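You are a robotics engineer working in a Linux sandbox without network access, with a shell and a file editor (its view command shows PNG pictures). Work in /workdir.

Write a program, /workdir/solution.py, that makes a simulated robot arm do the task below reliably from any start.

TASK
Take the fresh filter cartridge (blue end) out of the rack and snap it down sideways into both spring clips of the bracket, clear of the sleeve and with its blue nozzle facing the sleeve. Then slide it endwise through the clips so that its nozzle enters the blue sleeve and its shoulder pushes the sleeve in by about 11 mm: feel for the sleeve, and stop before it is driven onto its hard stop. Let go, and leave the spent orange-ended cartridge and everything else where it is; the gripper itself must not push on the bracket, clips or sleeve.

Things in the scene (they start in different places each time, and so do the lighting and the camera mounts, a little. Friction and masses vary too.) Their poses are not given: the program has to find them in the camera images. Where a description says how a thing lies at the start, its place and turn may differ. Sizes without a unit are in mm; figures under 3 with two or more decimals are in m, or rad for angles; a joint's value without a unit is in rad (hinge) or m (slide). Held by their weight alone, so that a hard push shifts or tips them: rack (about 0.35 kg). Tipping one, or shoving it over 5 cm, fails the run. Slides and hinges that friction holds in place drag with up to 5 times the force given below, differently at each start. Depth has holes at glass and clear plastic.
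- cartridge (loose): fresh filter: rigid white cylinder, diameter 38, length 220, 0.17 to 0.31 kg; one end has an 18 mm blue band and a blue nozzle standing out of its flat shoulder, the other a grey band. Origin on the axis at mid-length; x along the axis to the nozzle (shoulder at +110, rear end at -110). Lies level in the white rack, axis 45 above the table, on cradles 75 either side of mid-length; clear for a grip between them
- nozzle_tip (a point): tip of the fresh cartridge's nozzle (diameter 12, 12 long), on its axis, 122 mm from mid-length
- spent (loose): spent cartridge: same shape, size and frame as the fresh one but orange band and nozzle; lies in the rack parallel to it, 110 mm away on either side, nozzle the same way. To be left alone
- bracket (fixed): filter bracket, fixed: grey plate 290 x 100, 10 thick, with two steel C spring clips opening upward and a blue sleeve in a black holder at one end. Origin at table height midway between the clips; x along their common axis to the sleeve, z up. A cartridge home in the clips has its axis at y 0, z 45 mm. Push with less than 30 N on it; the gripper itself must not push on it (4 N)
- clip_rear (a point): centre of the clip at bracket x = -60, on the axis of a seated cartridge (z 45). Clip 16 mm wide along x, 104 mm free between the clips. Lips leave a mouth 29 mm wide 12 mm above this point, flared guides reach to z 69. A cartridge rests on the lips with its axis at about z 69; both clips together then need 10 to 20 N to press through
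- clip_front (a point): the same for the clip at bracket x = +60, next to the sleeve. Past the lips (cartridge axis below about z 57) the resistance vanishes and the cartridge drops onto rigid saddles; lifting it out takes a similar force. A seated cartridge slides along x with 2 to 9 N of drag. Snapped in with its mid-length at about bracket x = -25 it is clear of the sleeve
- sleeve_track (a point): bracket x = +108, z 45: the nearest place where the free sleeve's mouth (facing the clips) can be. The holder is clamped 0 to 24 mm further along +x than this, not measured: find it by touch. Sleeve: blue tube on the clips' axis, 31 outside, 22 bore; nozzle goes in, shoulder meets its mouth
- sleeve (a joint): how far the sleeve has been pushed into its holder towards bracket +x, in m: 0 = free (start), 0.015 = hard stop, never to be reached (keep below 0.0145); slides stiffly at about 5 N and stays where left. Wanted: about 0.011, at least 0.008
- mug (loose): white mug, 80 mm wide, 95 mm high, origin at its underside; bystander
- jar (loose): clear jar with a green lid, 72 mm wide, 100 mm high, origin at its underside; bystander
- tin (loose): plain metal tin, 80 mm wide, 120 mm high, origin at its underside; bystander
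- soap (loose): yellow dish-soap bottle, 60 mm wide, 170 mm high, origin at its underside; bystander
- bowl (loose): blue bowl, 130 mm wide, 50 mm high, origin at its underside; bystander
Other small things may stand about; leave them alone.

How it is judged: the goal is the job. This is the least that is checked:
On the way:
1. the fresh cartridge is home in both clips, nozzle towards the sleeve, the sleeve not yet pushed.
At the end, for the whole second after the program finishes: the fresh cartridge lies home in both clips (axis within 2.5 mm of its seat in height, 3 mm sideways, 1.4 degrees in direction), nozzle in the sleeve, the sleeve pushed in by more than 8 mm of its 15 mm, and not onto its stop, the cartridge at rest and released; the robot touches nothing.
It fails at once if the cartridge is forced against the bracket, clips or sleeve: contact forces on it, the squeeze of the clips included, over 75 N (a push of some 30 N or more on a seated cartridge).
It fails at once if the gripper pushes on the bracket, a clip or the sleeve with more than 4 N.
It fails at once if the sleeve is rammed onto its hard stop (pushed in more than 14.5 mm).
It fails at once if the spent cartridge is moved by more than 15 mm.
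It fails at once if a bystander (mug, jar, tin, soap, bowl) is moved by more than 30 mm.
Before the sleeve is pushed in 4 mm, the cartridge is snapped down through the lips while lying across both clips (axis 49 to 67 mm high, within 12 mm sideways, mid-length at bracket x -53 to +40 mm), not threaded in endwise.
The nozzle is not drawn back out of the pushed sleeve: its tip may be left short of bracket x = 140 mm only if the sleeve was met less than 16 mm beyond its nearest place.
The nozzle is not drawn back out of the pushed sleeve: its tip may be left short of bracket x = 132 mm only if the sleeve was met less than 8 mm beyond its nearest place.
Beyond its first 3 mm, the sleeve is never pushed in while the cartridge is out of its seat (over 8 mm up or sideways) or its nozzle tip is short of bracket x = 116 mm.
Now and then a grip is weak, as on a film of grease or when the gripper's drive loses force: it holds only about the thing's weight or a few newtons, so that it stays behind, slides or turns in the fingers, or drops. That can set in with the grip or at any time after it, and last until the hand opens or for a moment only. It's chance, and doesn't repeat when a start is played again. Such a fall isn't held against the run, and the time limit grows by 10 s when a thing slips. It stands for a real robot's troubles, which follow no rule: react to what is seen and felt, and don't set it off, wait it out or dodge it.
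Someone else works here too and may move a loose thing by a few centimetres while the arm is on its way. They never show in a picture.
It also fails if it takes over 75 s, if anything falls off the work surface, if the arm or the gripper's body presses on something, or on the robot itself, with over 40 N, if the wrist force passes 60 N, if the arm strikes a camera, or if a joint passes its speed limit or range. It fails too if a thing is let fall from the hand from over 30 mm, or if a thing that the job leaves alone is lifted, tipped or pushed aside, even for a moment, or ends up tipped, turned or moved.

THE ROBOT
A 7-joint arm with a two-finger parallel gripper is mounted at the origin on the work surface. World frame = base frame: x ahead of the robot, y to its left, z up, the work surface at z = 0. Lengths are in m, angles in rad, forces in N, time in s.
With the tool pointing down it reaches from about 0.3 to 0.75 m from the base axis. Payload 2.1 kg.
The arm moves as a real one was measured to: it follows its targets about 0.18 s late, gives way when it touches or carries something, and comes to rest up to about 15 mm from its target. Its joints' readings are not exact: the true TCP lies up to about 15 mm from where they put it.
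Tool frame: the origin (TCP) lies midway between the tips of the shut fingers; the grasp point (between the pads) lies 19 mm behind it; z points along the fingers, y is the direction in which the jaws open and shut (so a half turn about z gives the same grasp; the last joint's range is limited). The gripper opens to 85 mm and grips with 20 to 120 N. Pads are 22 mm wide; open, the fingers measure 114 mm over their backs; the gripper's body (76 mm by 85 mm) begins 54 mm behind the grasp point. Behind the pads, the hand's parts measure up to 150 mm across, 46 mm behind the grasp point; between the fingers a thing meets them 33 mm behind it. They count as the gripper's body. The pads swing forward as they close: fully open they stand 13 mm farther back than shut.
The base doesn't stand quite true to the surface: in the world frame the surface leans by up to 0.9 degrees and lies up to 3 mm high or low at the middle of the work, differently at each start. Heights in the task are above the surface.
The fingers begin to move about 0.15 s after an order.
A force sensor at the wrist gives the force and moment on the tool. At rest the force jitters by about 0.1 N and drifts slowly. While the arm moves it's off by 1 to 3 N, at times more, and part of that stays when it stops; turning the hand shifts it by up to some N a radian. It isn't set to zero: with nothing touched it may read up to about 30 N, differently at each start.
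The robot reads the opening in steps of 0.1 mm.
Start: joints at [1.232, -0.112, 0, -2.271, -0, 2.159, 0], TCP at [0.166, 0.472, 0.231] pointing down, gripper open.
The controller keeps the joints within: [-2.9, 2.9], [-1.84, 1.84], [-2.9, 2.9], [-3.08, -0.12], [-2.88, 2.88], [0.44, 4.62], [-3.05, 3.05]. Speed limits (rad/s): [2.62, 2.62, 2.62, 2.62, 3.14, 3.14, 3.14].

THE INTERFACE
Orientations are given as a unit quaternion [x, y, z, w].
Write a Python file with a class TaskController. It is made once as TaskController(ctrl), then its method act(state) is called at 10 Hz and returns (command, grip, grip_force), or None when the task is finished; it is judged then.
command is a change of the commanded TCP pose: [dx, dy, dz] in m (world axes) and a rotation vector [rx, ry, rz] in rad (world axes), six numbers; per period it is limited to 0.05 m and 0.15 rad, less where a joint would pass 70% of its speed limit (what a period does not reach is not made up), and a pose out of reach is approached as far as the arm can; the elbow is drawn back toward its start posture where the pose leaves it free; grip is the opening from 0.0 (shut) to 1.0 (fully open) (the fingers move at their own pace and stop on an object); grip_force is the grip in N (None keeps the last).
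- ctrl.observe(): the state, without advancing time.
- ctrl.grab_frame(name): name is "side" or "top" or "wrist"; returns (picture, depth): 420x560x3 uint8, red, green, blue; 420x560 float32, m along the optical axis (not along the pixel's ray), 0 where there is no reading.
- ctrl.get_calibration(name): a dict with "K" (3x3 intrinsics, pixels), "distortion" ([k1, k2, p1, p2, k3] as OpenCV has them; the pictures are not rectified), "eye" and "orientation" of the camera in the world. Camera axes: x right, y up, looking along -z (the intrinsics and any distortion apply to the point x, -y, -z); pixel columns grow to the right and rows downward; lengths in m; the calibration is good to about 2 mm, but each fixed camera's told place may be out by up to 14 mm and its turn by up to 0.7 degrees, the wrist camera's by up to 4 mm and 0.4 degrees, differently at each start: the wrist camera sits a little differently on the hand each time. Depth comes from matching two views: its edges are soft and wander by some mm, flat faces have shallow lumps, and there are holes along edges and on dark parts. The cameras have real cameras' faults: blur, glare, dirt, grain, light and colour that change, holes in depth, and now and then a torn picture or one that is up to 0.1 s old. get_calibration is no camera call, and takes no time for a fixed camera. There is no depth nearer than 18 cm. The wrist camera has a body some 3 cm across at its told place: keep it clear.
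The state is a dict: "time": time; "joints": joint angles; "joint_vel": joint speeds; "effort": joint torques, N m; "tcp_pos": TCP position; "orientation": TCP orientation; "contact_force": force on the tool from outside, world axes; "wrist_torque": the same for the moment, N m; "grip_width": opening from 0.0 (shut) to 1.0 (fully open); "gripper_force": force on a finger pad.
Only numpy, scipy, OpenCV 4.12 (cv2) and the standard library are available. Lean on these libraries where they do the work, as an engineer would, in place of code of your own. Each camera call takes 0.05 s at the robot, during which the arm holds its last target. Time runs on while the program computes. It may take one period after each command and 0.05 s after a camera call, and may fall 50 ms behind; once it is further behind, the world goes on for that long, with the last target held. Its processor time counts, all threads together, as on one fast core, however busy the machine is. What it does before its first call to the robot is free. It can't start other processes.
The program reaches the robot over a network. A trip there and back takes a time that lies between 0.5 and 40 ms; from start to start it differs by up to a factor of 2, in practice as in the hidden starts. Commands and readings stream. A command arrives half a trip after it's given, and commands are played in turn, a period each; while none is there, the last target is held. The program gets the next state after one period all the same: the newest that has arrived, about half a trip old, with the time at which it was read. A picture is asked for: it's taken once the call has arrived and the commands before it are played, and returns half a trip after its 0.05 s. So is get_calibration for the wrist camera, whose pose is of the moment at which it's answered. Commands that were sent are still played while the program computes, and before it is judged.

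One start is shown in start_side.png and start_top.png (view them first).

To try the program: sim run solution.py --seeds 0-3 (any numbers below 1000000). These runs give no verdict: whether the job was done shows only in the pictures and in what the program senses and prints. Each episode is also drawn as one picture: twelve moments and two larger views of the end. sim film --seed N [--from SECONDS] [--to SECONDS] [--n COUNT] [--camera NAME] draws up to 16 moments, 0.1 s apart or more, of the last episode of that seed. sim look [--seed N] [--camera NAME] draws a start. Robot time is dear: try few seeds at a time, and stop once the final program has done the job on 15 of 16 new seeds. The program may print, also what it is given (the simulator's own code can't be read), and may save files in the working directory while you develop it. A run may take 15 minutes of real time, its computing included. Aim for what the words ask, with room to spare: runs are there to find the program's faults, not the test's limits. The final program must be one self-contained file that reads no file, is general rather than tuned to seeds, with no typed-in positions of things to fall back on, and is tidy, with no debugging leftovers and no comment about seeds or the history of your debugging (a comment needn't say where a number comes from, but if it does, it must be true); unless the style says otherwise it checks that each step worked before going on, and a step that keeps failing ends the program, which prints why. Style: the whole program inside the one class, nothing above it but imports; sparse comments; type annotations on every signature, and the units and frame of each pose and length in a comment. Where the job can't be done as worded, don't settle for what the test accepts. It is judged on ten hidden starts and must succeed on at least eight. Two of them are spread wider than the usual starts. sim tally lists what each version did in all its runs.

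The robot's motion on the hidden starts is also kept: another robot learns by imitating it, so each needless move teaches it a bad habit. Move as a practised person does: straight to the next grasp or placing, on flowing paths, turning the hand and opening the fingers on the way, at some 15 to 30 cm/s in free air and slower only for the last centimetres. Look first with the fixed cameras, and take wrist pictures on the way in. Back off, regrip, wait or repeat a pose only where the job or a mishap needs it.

View /workdir/start_side.png

View /workdir/start_top.png

```bash
cd /workdir; ls -la; sim --help; sim run --help; sim look --help; sim film --help; nproc; python3 -c "import cv2,scipy,numpy;print(cv2.__version__,scipy.__version__,numpy.__version__)"; python3 -c "import matplotlib"
```

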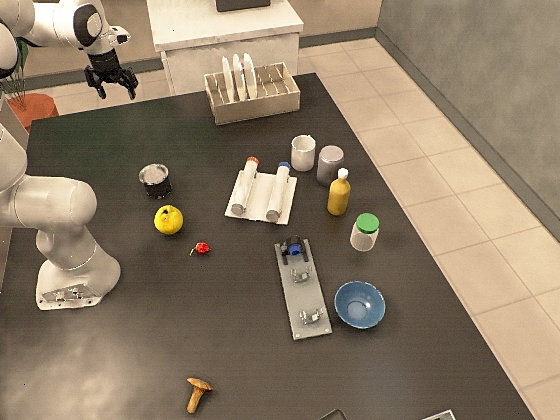

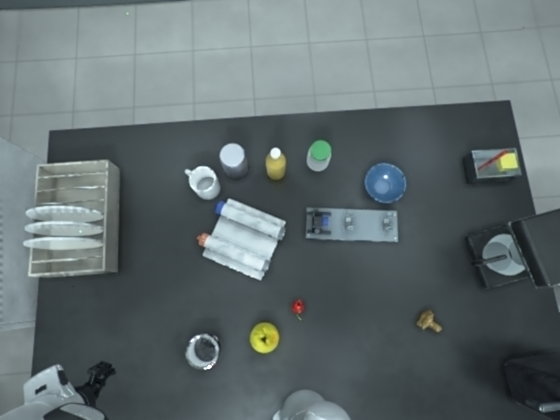

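```text
total 636
drwxr-xr-x  3 agent agent   4096 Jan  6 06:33 .
drwxr-xr-x 23 root  root    4096 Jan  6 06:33 ..
drwxr-xr-x  2 agent agent   4096 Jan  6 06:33 pics
-rw-r--r--  1 agent agent 412671 Jan  1  1970 start_side.png
-rw-r--r--  1 agent agent 223582 Jan  1  1970 start_top.png
usage: sim [-h] {run,look,film,tally} ...

positional arguments:
  {run,look,film,tally}

options:
  -h, --help            show this help message and exit
usage: sim run [-h] [--seeds SEEDS] [--film] program

positional arguments:
  program

options:
  -h, --help     show this help message and exit
  --seeds SEEDS
  --film
usage: sim look [-h] [--seed SEED] [--camera CAMERA]

options:
  -h, --help       show this help message and exit
  --seed SEED
  --camera CAMERA
usage: sim film [-h] [--seed SEED] [--from START] [--to STOP] [--n N]
                [--camera CAMERA]

options:
  -h, --help       show this help message and exit
  --seed SEED
  --from START
  --to STOP
  --n N
  --camera CAMERA
4
4.12.0 1.16.1 2.3.5
Traceback (most recent call last):
  File "<string>", line 1, in <module>
    import matplotlib
ModuleNotFoundError: No module named 'matplotlib'
```

```bash
cd /workdir; for s in 1 2 3 4 5 6; do sim look --seed $s --camera top; done; sim look --seed 1 --camera wrist; ls pics; sim tally
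```

```text
picture: /workdir/pics/look_1.png
picture: /workdir/pics/look_2.png
picture: /workdir/pics/look_3.png
picture: /workdir/pics/look_4.png
picture: /workdir/pics/look_5.png
picture: /workdir/pics/look_6.png
picture: /workdir/pics/look_7.png
look_1.png
look_2.png
look_3.png
look_4.png
look_5.png
look_6.png
look_7.png
no runs yet
```

```bash
cd /workdir; python3 -c "
import cv2,numpy as np
im=[cv2.imread(f'pics/look_{i}.png') for i in range(1,7)]
print(im[0].shape)
cv2.imwrite('m.png',np.vstack([np.hstack(im[:3]),np.hstack(im[3:])]))"
```

View /workdir/m.png

View /workdir/pics/look_7.png

```text
(420, 560, 3)
```

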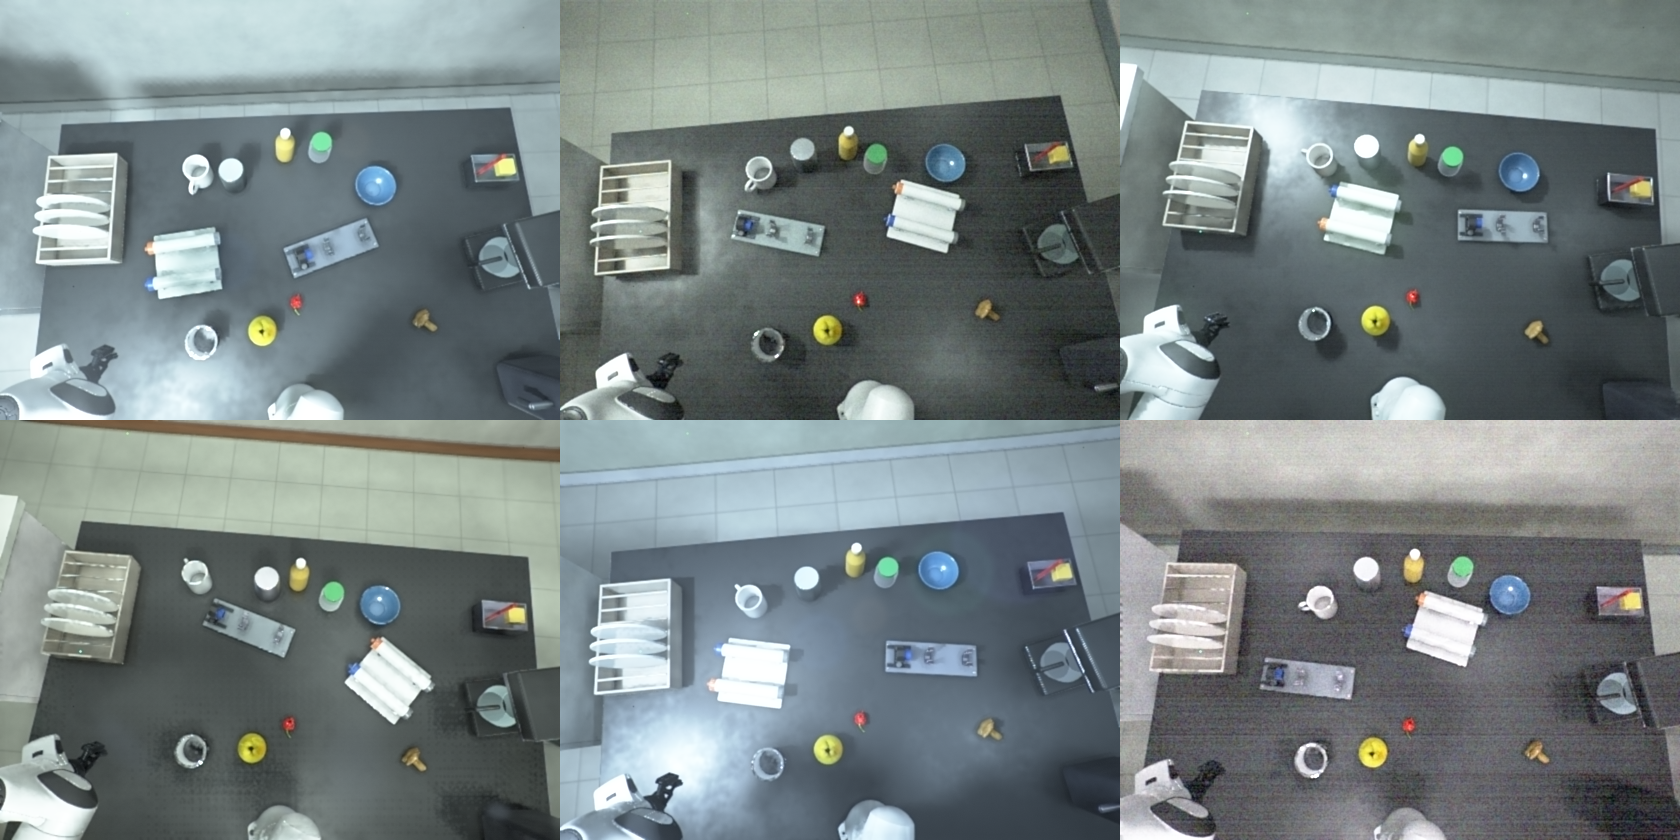

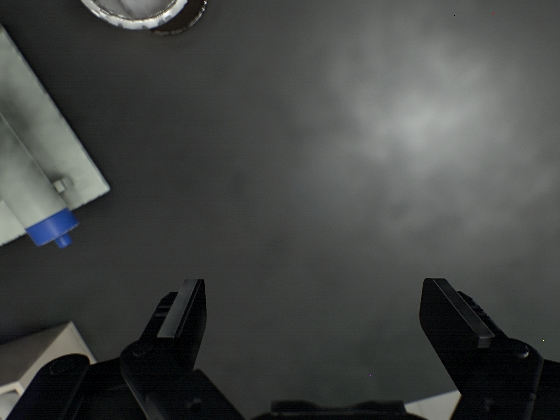

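```bash
cd /workdir; mkdir -p data; cat > dump.py <<'E'
import numpy as np, pickle, time, os
class TaskController:
    def __init__(s, ctrl): s.c=ctrl
    def act(s, st):
        d={'st':st}
        for n in ('top','side','wrist'):
            d[n]=[(*s.c.grab_frame(n), s.c.get_calibration(n)) for _ in range(2 if n!='wrist' else 1)]
        print(st, {n:d[n][0][2] for n in ('top','side','wrist')}, s.c.observe()['time'])
        pickle.dump(d,open(f'/workdir/data/d_{time.time_ns()}.pkl','wb'))
        return None
E
sim run dump.py --seeds 0-0; ls data
```

```text
seed 0: ran (1.79 s)
  peaks (forces smoothed over 0.04 s; joint_speed as a share of its limit): {'wrist_N': 0.04, 'joint_speed': 0.0}
  printed:
    {'time': 0.0, 'joints': array([ 1.23197254e+00, -1.12541821e-01,  5.26666729e-05, -2.26985553e+00,
           -1.55396163e-07,  2.15896998e+00,  5.21226351e-05]), 'joint_vel': array([-6.72400321e-04, -1.08889848e-04, -2.51595352e-04, -3.79175403e-04,
            3.25942584e-04,  3.42065193e-04,  5.44258566e-05]), 'effort': array([ -0.10335572, -26.71264468,  -0.20723182,  22.55867861,
             0.65701982,   2.31231505,   0.16969221]), 'tcp_pos': array([0.16631055, 0.471995  , 0.23219413]), 'orientation': array([ 8.16203646e-01,  5.77763726e-01,  6.77649854e-04, -4.76036353e-04]), 'contact_force': array([  6.80471736,  13.04706825, -21.8518229 ]), 'wrist_torque': array([ 0.32317176, -0.41622583, -0.15056503]), 'gripper_force': 0.0, 'grip_width': 0.9998360655737705} {'top': {'K': array([[373.26333333,   0.        , 279.5       ],
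           [  0.        , 373.26333333, 209.5       ],
           [  0.        ,   0.        ,   1.        ]]), 'distortion': array([-0.05,  0.06,  0.  ,  0.  ,  0.  ]), 'eye': array([0.33577101, 0.02446195, 1.1763655 ]), 'orientation': array([-0.08290003,  0.07740609,  0.71330816, -0.69161214])}, 'side': {'K': array([[378.09916667,   0.        , 283.57166667],
           [  0.        , 377.62083333, 209.75083333],
           [  0.        ,   0.        ,   1.        ]]), 'distortion': array([-0.0562 ,  0.06441,  0.0006 ,  0.00081, -0.02084]), 'eye': array([ 0.36016114, -0.65834151,  0.92961342]), 'orientation': array([ 0.33632757, -0.05218327, -0.15147337,  0.92801751])}, 'wrist': {'K': array([[370.06666667,   0.        , 279.15      ],
           [  0.        , 370.06666667, 204.13333333],
           [  0.        ,   0.        ,   1.        ]]), 'distortion': array([0.0232, 0.    , 0.    , 0.    , 0.    ]), 'eye': array([0.15415821, 0.38978188, 0.37460357]), 'orientation': array([-0.02711847, -0.15603016,  0.97330552,  0.16611904])}} 0.475
1 run
d_1799217262969116342.pkl
```

```bash
cd /workdir; sed -i '/print(st/d' dump.py; mv data/d_*.pkl data/s0.pkl; for s in $(seq 1 15); do sim run dump.py --seeds $s-$s | head -1; mv data/d_*.pkl data/s$s.pkl; done; sim tally
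cat > util.py <<'E'
import numpy as np, cv2, pickle
from scipy.spatial.transform import Rotation as R
def cloud(depth,cal):
    v,u=np.mgrid[:420,:560]
    n=cv2.undistortPoints(np.stack([u,v],-1).reshape(-1,1,2).astype(np.float64),cal['K'],cal['distortion']).reshape(420,560,2)
    ray=np.stack([n[...,0],-n[...,1],-np.ones((420,560))],-1)@R.from_quat(cal['orientation']).as_matrix().T
    return cal['eye']+ray*depth[...,None]
def hcol(z,lo=-.01,hi=.09,valid=None):
    c=cv2.applyColorMap(np.clip((z-lo)/(hi-lo)*255,0,255).astype(np.uint8),cv2.COLORMAP_TURBO)
    if valid is not None:c[~valid]=0
    return c
E
python3 -c "
from util import *
rows=[]
for s in (0,6):
  d=pickle.load(open(f'data/s{s}.pkl','rb'))
  for n,(y,x) in (('top',(130,120)),('side',(130,170))):
    im,de,cal=d[n][0];P=cloud(de,cal)
    a=np.hstack([im[y:y+210,x:x+290,::-1],hcol(P[...,2],valid=de>0)[y:y+210,x:x+290]])
    rows.append(cv2.resize(a,None,fx=2,fy=2,interpolation=cv2.INTER_NEAREST))
cv2.imwrite('m.png',np.vstack(rows))"
```

View /workdir/m.png

```text
seed 1: ran (1.79 s)
seed 2: ran (1.76 s)
seed 3: ran (1.79 s)
seed 4: ran (1.75 s)
seed 5: ran (1.79 s)
seed 6: ran (1.79 s)
seed 7: ran (1.78 s)
seed 8: ran (1.72 s)
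seed 9: ran (1.74 s)
seed 10: ran (1.75 s)
seed 11: ran (1.78 s)
seed 12: ran (1.79 s)
seed 13: ran (1.75 s)
seed 14: ran (1.77 s)
seed 15: ran (1.79 s)
version 1, dump.py: 1 runs, on seeds 0; peak wrist force 0 N, highest fall 0 mm, largest shift of a thing to be left alone 0 mm
version 2, dump.py: 15 runs, on seeds 1-15; peak wrist force 0 N, highest fall 0 mm, largest shift of a thing to be left alone 0 mm
The program as it stands hasn't run.
```

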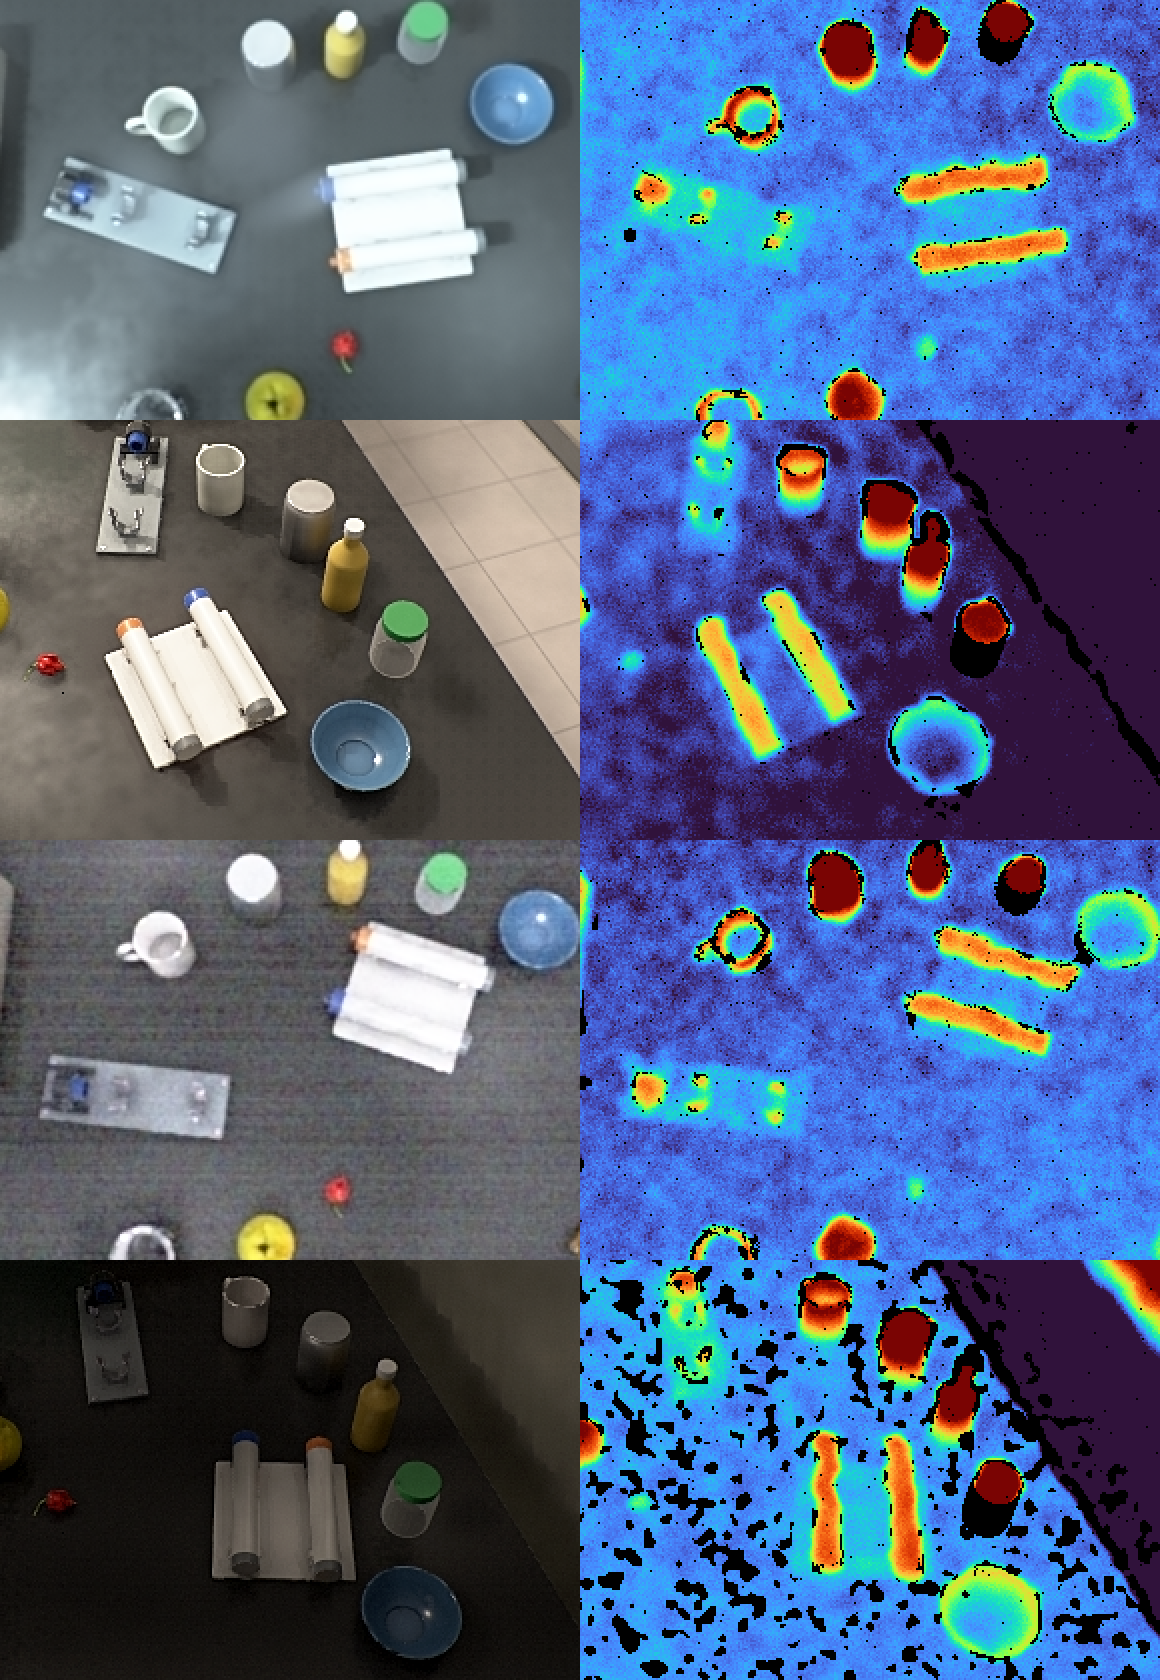

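```bash
cd /workdir; cat >> util.py <<'E'
def proj(P,cal):
    q=(P-cal['eye'])@R.from_quat(cal['orientation']).as_matrix()
    x=q[...,0]/-q[...,2];y=q[...,1]/q[...,2];r=x*x+y*y;k=cal['distortion'];f=1+k[0]*r+k[1]*r*r+k[4]*r**3
    K=cal['K'];return np.stack([K[0,0]*x*f+K[0,2],K[1,1]*y*f+K[1,2]],-1).astype(np.float32)
def plane(P,de):
    m=(de>0)&(P[...,0]>.25)&(P[...,0]<.8)&(abs(P[...,1])<.45)&(abs(P[...,2])<.04)
    p=P[m][::5];A=np.c_[p[:,:2],np.ones(len(p))];k=np.ones(len(p),bool)
    for t in (.012,.008,.005,.005,.005):
        c=np.linalg.lstsq(A[k],p[k,2],rcond=None)[0];k=abs(A@c-p[:,2])<t
    return c
E
python3 -c "
from util import *
T=[]
X,Y=np.meshgrid(np.arange(.8,.25,-.0025),np.arange(.5,-.5,-.0025),indexing='ij')
for s in range(16):
  d=pickle.load(open(f'data/s{s}.pkl','rb'))
  im,de,cal=d['top'][0];P=cloud(de,cal);c=plane(P,de);print(s,c.round(4),cal['eye'].round(2),d['side'][0][2]['eye'].round(2), im.mean().round(),d['side'][0][0].mean().round(),d['wrist'][0][0].mean().round())
  h=P[...,2]-P[...,:2]@c[:2]-c[2]
  uv=proj(np.stack([X,Y,c[0]*X+c[1]*Y+c[2]+.01],-1),cal)
  T.append(np.hstack([cv2.remap(a,uv,None,1) for a in (im[...,::-1].copy(),hcol(h,valid=de>0))]))
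cv2.imwrite('m.png',np.hstack([np.vstack(T[:8]),np.vstack(T[8:])]))
d=pickle.load(open(f'data/s0.pkl','rb'));st=d['st'];cal=d['wrist'][0][2];Rt=R.from_quat(st['orientation'])
print(Rt.inv().apply(cal['eye']-st['tcp_pos']),(Rt.inv()*R.from_quat(cal['orientation'])).as_matrix())
for s in range(1,8):
  d=pickle.load(open(f'data/s{s}.pkl','rb'));st=d['st'];cal=d['wrist'][0][2];Rt=R.from_quat(st['orientation'])
  print(Rt.inv().apply(cal['eye']-st['tcp_pos']).round(4),(Rt.inv()*R.from_quat(cal['orientation'])).as_matrix()[:,2].round(3),cal['K'][0],cal['K'][1])
"
```

View /workdir/m.png

```text
0 [-0.0043  0.0117  0.0075] [0.34 0.02 1.18] [ 0.36 -0.66  0.93] 133.0 118.0 131.0
1 [-0.0155  0.0098  0.0007] [0.32 0.05 1.19] [ 0.37 -0.64  0.95] 145.0 122.0 69.0
2 [ 0.0065  0.0133 -0.001 ] [0.32 0.05 1.2 ] [ 0.36 -0.64  0.96] 110.0 114.0 94.0
3 [ 0.0134 -0.0041 -0.0006] [0.32 0.04 1.2 ] [ 0.33 -0.62  0.93] 122.0 102.0 73.0
4 [-0.0118 -0.002  -0.0047] [0.32 0.04 1.19] [ 0.38 -0.66  0.97] 121.0 108.0 107.0
5 [-0.003   0.0141  0.0025] [0.32 0.04 1.18] [ 0.34 -0.65  0.95] 142.0 164.0 52.0
6 [-0.0084 -0.0064  0.0074] [0.36 0.03 1.19] [ 0.37 -0.64  0.96] 128.0 49.0 119.0
7 [ 0.014   0.012  -0.0051] [0.29 0.02 1.17] [ 0.33 -0.66  0.95] 123.0 146.0 87.0
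8 [-0.0053 -0.0025  0.0103] [0.35 0.05 1.19] [ 0.38 -0.65  0.98] 95.0 121.0 103.0
9 [-0.0089 -0.0063  0.0066] [0.34 0.06 1.2 ] [ 0.38 -0.63  0.96] 181.0 115.0 89.0
10 [-0.0124  0.015   0.016 ] [0.36 0.02 1.2 ] [ 0.39 -0.63  0.98] 133.0 109.0 112.0
11 [-0.0004 -0.0057 -0.0002] [0.31 0.04 1.2 ] [ 0.36 -0.65  0.98] 194.0 151.0 118.0
12 [ 0.0162  0.0006 -0.0093] [0.32 0.06 1.18] [ 0.33 -0.62  0.98] 143.0 121.0 59.0
13 [0.0001 0.0077 0.0146] [0.36 0.04 1.2 ] [ 0.35 -0.65  0.97] 107.0 92.0 89.0
14 [ 0.0069 -0.007  -0.0102] [0.33 0.06 1.19] [ 0.34 -0.65  0.95] 121.0 119.0 96.0
15 [-0.0032  0.016   0.0021] [0.32 0.03 1.2 ] [ 0.35 -0.65  0.95] 125.0 124.0 120.0
[-0.08134219  0.01586521 -0.14254427] [[-5.80199360e-04 -9.50355131e-01 -3.11166816e-01]
 [-9.99999387e-01  8.44838736e-04 -7.15686291e-04]
 [ 9.43041919e-04  3.11166210e-01 -9.50355039e-01]]
[-0.0813  0.0159 -0.1426] [-0.311 -0.001 -0.95 ] [370.06666667   0.         279.15      ] [  0.         370.06666667 204.13333333]
[-0.0814  0.0159 -0.1426] [-0.311 -0.001 -0.95 ] [370.06666667   0.         279.15      ] [  0.         370.06666667 204.13333333]
[-0.0814  0.0159 -0.1426] [-0.311 -0.001 -0.95 ] [370.06666667   0.         279.15      ] [  0.         370.06666667 204.13333333]
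[-0.0814  0.0159 -0.1426] [-0.311 -0.001 -0.95 ] [370.06666667   0.         279.15      ] [  0.         370.06666667 204.13333333]
[-0.0813  0.0159 -0.1426] [-0.311 -0.001 -0.95 ] [370.06666667   0.         279.15      ] [  0.         370.06666667 204.13333333]
[-0.0814  0.0158 -0.1425] [-0.311 -0.001 -0.95 ] [370.06666667   0.         279.15      ] [  0.         370.06666667 204.13333333]
[-0.0813  0.0158 -0.1426] [-0.311 -0.001 -0.95 ] [370.06666667   0.         279.15      ] [  0.         370.06666667 204.13333333]
```

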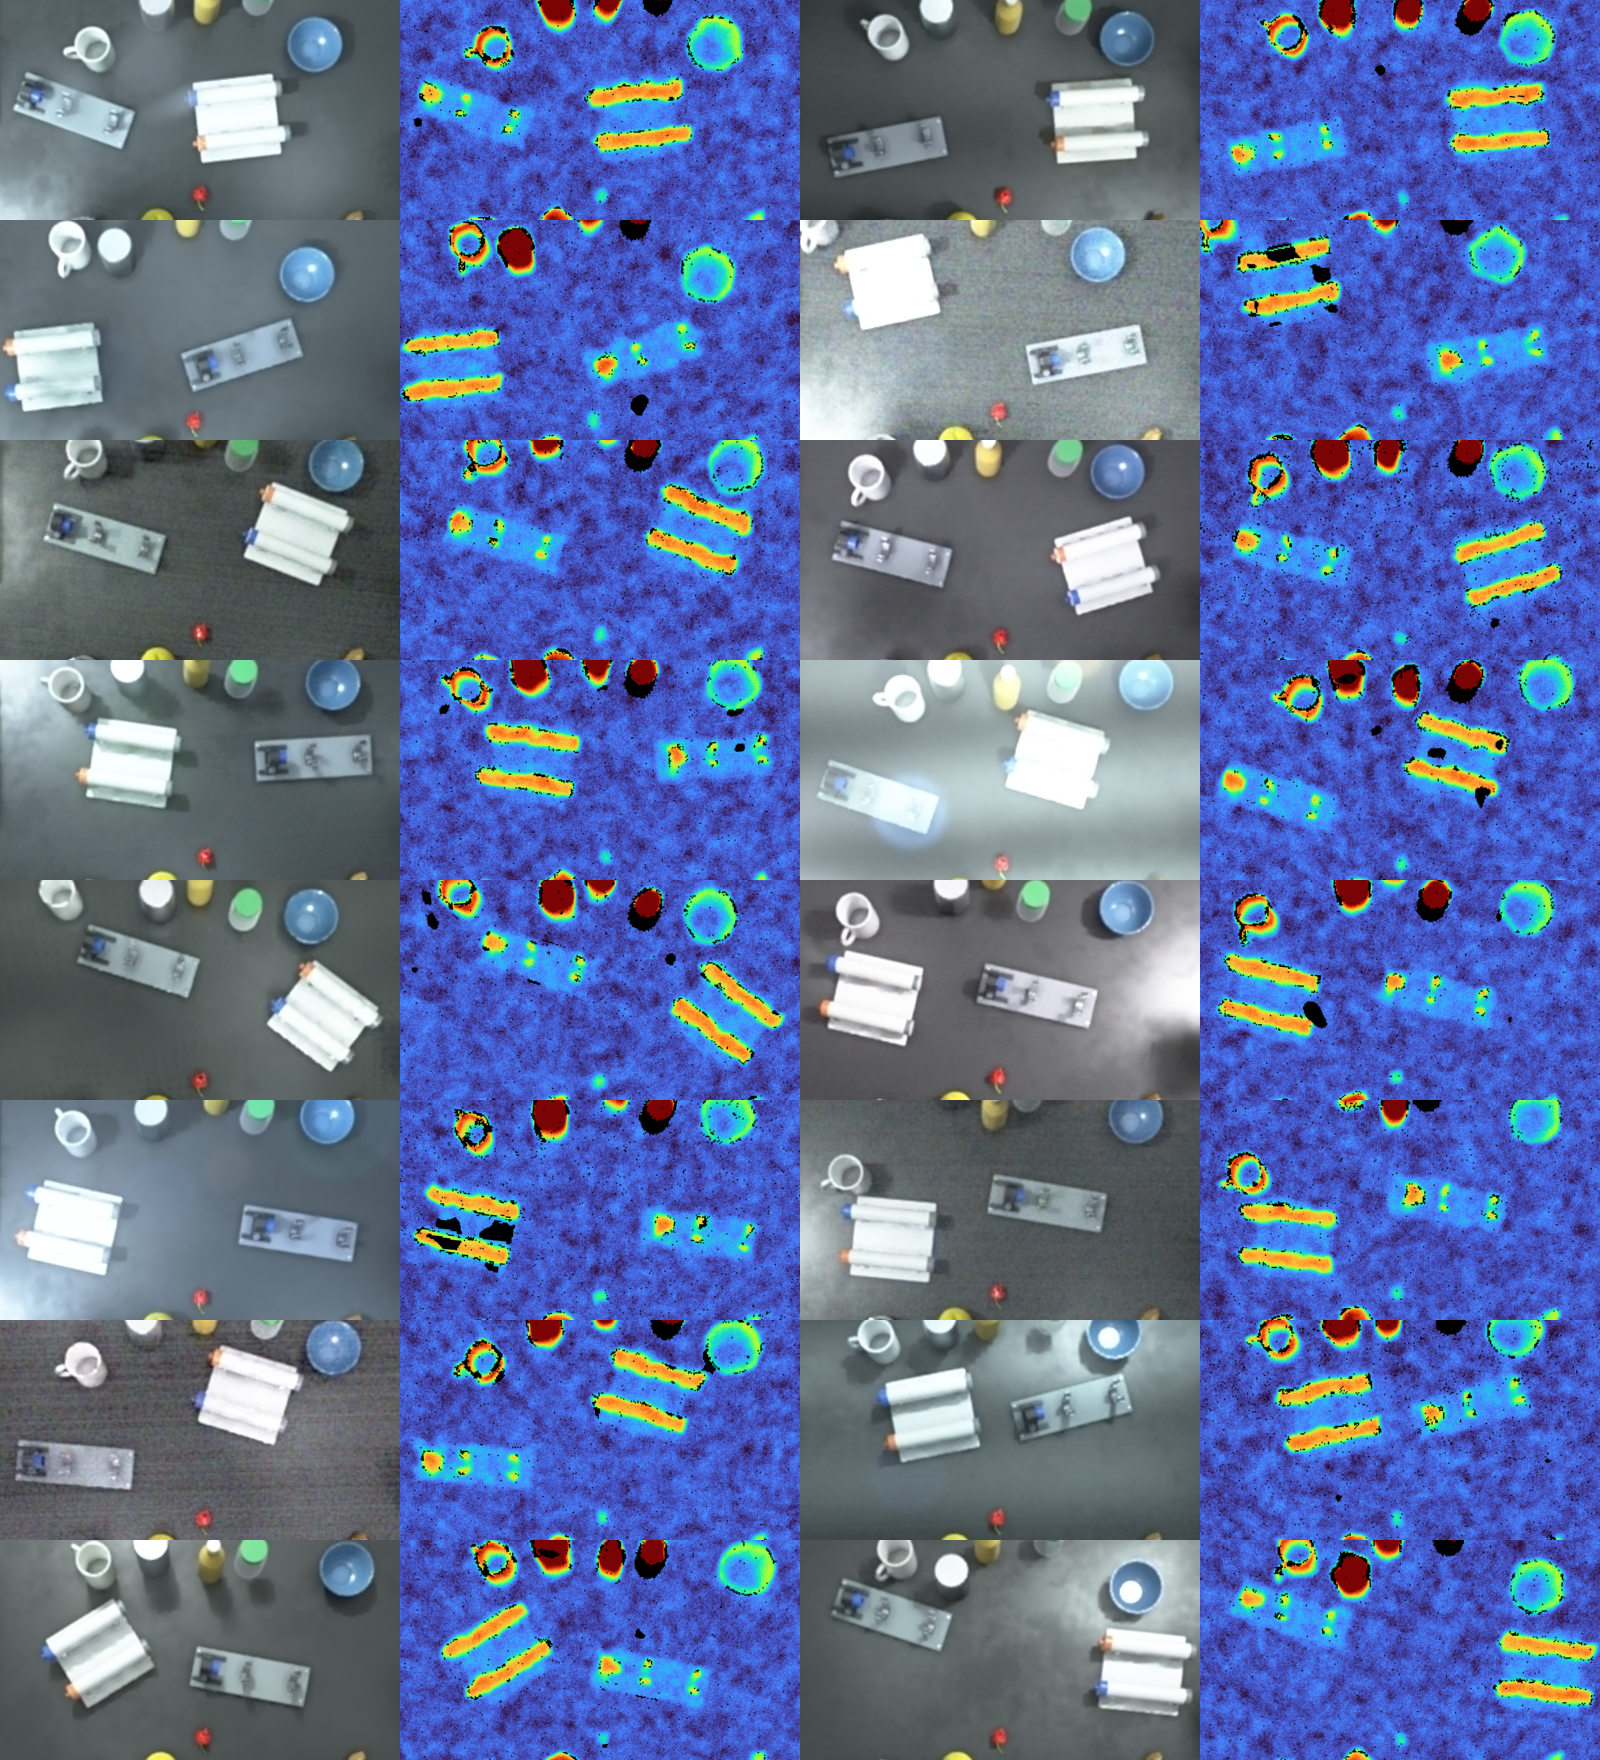

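```bash
cd /workdir; cat > coarse.py <<'E'
from util import *
C=.004;X0,Y0=.18,-.66;NX,NY=170,330
def hmap(im,de,cal):
    P=cloud(de,cal);c=plane(P,de);h=P[...,2]-P[...,:2]@c[:2]-c[2]
    i=np.rint((P[...,0]-X0)/C).astype(int);j=np.rint((P[...,1]-Y0)/C).astype(int)
    m=(de>0)&(i>=0)&(i<NX)&(j>=0)&(j<NY)&(h>-.03)
    k=(i*NY+j)[m];n=np.bincount(k,minlength=NX*NY).reshape(NX,NY)
    H=np.bincount(k,h[m],NX*NY).reshape(NX,NY)/np.maximum(n,1)
    return H.astype(np.float32),(n>0).astype(np.float32),c
def grid(a,r=52):
    x,y=np.mgrid[-r:r+1,-r:r+1]*C
    return x*np.cos(a)+y*np.sin(a),-x*np.sin(a)+y*np.cos(a)
def corr(a,k): return cv2.filter2D(a,-1,k.astype(np.float32),borderType=cv2.BORDER_CONSTANT)
def box(x,y,x0,x1,w): return (x>x0)&(x<x1)&(abs(y)<w)
def carts(H,V):
    F=np.where((H>.026)&(H<.085),1,-1).astype(np.float32)*V
    A=np.radians(np.arange(0,180,4));S=[]
    for a in A:
        x,y=grid(a,36);core=box(x,y,-.11,.11,.015);ring=box(x,y,-.14,.14,.04)&~box(x,y,-.12,.12,.025)
        S.append(corr(F,core/core.sum()-ring/ring.sum())/2)
    S=np.array(S);out=[]
    for _ in range(3):
        k,i,j=np.unravel_index(S.argmax(),S.shape);out.append((X0+i*C,Y0+j*C,A[k],S[k,i,j]))
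        x,y=np.mgrid[:NX,:NY];x=(x-i)*C;y=(y-j)*C;a=A[k]
        S[:,box(x*np.cos(a)+y*np.sin(a),-x*np.sin(a)+y*np.cos(a),-.13,.13,.035)]=-1
    return out
def brk(H,V):
    F=(np.clip(H,-.005,.06)*V).astype(np.float32);A=np.radians(np.arange(0,360,5));S=[]
    for a in A:
        x,y=grid(a);w=box(x,y,-.115,.2,.065)
        t=.01*box(x,y,-.1,.19,.05)+.04*box(x,y,.125,.175,.022)+.025*(box(abs(x),abs(y)-.022,.05,.07,.011))
        t=cv2.GaussianBlur(t,(0,0),1)*w
        S.append((corr(F*F,w)-2*corr(F,t)+(t*t).sum())/(t*t).sum())
    S=np.array(S);k,i,j=np.unravel_index(S.argmin(),S.shape);b=S.min();S[:,max(i-10,0):i+10,max(j-10,0):j+10]=9
    return X0+i*C,Y0+j*C,A[k],b,S.min()
def blue(im,cal,c,p):
    out=[]
    for sg in (1,-1):
        x,y=np.meshgrid(np.linspace(.09,.12,8)*sg,np.linspace(-.01,.01,5));a=p[2]
        X=p[0]+x*np.cos(a)-y*np.sin(a);Y=p[1]+x*np.sin(a)+y*np.cos(a)
        v=cv2.remap(im,proj(np.stack([X,Y,c[0]*X+c[1]*Y+c[2]+.055],-1),cal),None,1).reshape(-1,3).astype(float)
        out.append(np.mean((v[:,2]-v[:,0])/(v[:,2]+v[:,0]+10)))
    return np.round(out,2)
if __name__=='__main__':
  import time
  for s in range(16):
    d=pickle.load(open(f'data/s{s}.pkl','rb'))
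    for n in('top','side'):
        t=time.time();im,de,cal=d[n][0];H,V,c=hmap(im,de,cal);cs=carts(H,V)
        print(s,n,[(*np.round(p,2).tolist(),blue(im,cal,c,p).tolist()) for p in cs[:2]],round(cs[2][3],2),np.round(brk(H,V),3),round(time.time()-t,2))
E
python3 coarse.py
```

```text
0 top [(0.45, -0.11, 1.68, 0.97, [-0.11, 0.07]), (0.56, -0.09, 1.68, 0.91, [0.13, 0.07])] 0.49 [0.508 0.272 1.222 0.267 0.515] 0.92
0 side [(0.44, -0.09, 1.68, 0.86, [-0.21, -0.06]), (0.55, -0.07, 1.68, 0.79, [0.11, -0.06])] 0.39 [0.492 0.28  1.222 0.523 0.63 ] 0.75
1 top [(0.38, 0.36, 1.68, 0.94, [0.22, 0.08]), (0.49, 0.36, 1.68, 0.91, [-0.08, 0.07])] 0.44 [ 0.484 -0.152  1.92   0.189  0.467] 0.75
1 side [(0.39, 0.33, 1.68, 0.63, [0.17, -0.05]), (0.5, 0.33, 1.68, 0.58, [-0.23, -0.04])] 0.38 [ 0.492 -0.172  1.92   0.369  0.565] 0.77
2 top [(0.52, -0.22, 1.19, 0.88, [0.2, 0.03]), (0.62, -0.26, 1.19, 0.77, [-0.16, 0.02])] 0.45 [0.544 0.196 1.309 0.245 0.488] 0.73
2 side [(0.52, -0.2, 1.19, 0.94, [0.14, -0.04]), (0.62, -0.24, 1.19, 0.93, [-0.23, -0.04])] 0.4 [0.544 0.204 1.309 0.517 0.652] 0.75
3 top [(0.49, 0.18, 1.4, 0.94, [-0.1, 0.05]), (0.6, 0.17, 1.47, 0.89, [0.21, 0.04])] 0.49 [ 0.564 -0.332  1.658  0.312  0.543] 0.75
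3 side [(0.5, 0.2, 1.4, 0.71, [-0.27, -0.14]), (0.6, 0.17, 1.4, 0.66, [0.05, -0.15])] 0.38 [ 0.564 -0.32   1.571  0.279  0.499] 0.86
4 top [(0.42, -0.27, 0.91, 0.91, [0.21, 0.03]), (0.51, -0.34, 0.91, 0.84, [-0.13, 0.03])] 0.53 [0.584 0.116 1.222 0.264 0.508] 0.78
4 side [(0.52, -0.34, 0.98, 0.96, [-0.34, -0.16]), (0.42, -0.27, 0.98, 0.93, [0.09, -0.19])] 0.4 [0.584 0.12  1.222 0.538 0.62 ] 0.72
5 top [(0.54, 0.31, 1.33, 0.9, [0.16, 0.06]), (0.43, 0.34, 1.33, 0.78, [0.02, 0.05])] 0.52 [ 0.46  -0.296  1.396  0.237  0.449] 0.77
5 side [(0.42, 0.34, 1.4, 0.63, [-0.1, -0.04]), (0.53, 0.32, 1.4, 0.62, [0.08, -0.05])] 0.38 [ 0.46  -0.292  1.396  0.306  0.503] 0.75
6 top [(0.57, -0.1, 1.26, 0.92, [0.18, 0.02]), (0.67, -0.14, 1.26, 0.84, [-0.16, 0.02])] 0.49 [0.432 0.264 1.484 0.347 0.526] 0.77
6 side [(0.68, -0.12, 1.26, 0.84, [-0.42, -0.09]), (0.58, -0.08, 1.26, 0.82, [0.23, -0.09])] 0.38 [0.448 0.276 1.484 0.584 0.677] 0.75
7 top [(0.48, 0.22, 2.09, 0.92, [-0.15, 0.03]), (0.56, 0.29, 2.09, 0.86, [0.2, 0.02])] 0.44 [ 0.452 -0.172  1.396  0.177  0.404] 0.77
7 side [(0.46, 0.24, 2.16, 0.51, [-0.23, -0.04]), (0.56, 0.3, 2.09, 0.38, [0.14, -0.03])] 0.37 [ 0.448 -0.148  1.396  0.357  0.561] 0.83
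8 top [(0.45, -0.24, 1.68, 0.94, [-0.19, 0.04]), (0.56, -0.23, 1.68, 0.9, [0.21, 0.04])] 0.51 [0.444 0.24  1.745 0.194 0.425] 0.74
8 side [(0.44, -0.24, 1.61, 0.93, [-0.24, -0.03]), (0.56, -0.23, 1.61, 0.89, [0.18, -0.03])] 0.4 [0.444 0.236 1.833 0.54  0.614] 0.74
9 top [(0.6, 0.26, 1.75, 0.84, [0.12, 0.02]), (0.7, 0.29, 1.82, 0.62, [-0.08, 0.02])] 0.49 [ 0.476 -0.264  1.745  0.226  0.465] 0.79
9 side [(0.57, 0.28, 1.75, 0.56, [0.07, -0.03]), (0.68, 0.29, 1.75, 0.48, [-0.18, -0.06])] 0.39 [ 0.456 -0.252  1.745  0.295  0.509] 0.77
10 top [(0.44, -0.28, 1.88, 0.94, [0.2, 0.03]), (0.54, -0.25, 1.88, 0.92, [-0.1, 0.03])] 0.48 [0.504 0.228 1.309 0.24  0.453] 0.88
10 side [(0.44, -0.26, 1.88, 0.94, [0.08, -0.06]), (0.54, -0.22, 1.88, 0.89, [-0.27, -0.07])] 0.4 [0.5   0.248 1.309 0.476 0.629] 0.75
11 top [(0.5, -0.13, 1.33, 0.91, [0.08, 0.03]), (0.61, -0.16, 1.26, 0.83, [-0.06, 0.03])] 0.51 [0.444 0.268 1.222 0.246 0.515] 0.75
11 side [(0.52, -0.12, 1.26, 0.88, [0.16, -0.04]), (0.63, -0.16, 1.26, 0.87, [-0.21, -0.06])] 0.41 [0.46  0.268 1.222 0.544 0.644] 0.73
12 top [(0.56, 0.31, 1.33, 0.92, [0.2, 0.01]), (0.46, 0.34, 1.33, 0.92, [-0.16, 0.01])] 0.49 [ 0.508 -0.136  1.396  0.28   0.488] 0.82
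12 side [(0.44, 0.33, 1.33, 0.65, [-0.25, -0.0]), (0.54, 0.31, 1.33, 0.61, [0.2, -0.0])] 0.4 [ 0.5   -0.132  1.396  0.321  0.529] 0.7
13 top [(0.4, 0.28, 1.47, 0.97, [-0.13, 0.04]), (0.51, 0.28, 1.47, 0.93, [0.18, 0.04])] 0.52 [ 0.532 -0.172  1.396  0.354  0.492] 0.7
13 side [(0.38, 0.26, 1.47, 0.67, [-0.18, -0.06]), (0.49, 0.26, 1.47, 0.65, [0.15, -0.05])] 0.4 [ 0.516 -0.18   1.396  0.496  0.562] 0.69
14 top [(0.51, 0.16, 1.75, 0.94, [-0.15, 0.07]), (0.62, 0.19, 1.75, 0.85, [0.25, 0.05])] 0.52 [ 0.596 -0.224  1.833  0.261  0.487] 0.71
14 side [(0.51, 0.15, 1.75, 0.63, [-0.26, -0.03]), (0.62, 0.16, 1.82, 0.58, [0.2, -0.03])] 0.4 [ 0.596 -0.236  1.833  0.358  0.531] 0.69
15 top [(0.42, -0.35, 1.47, 0.92, [0.19, 0.03]), (0.53, -0.36, 1.47, 0.88, [-0.12, 0.03])] 0.46 [0.604 0.224 1.309 0.327 0.528] 0.67
15 side [(0.41, -0.34, 1.47, 0.96, [0.18, -0.06]), (0.52, -0.35, 1.47, 0.95, [-0.31, -0.06])] 0.37 [0.596 0.228 1.222 0.561 0.632] 0.77
```

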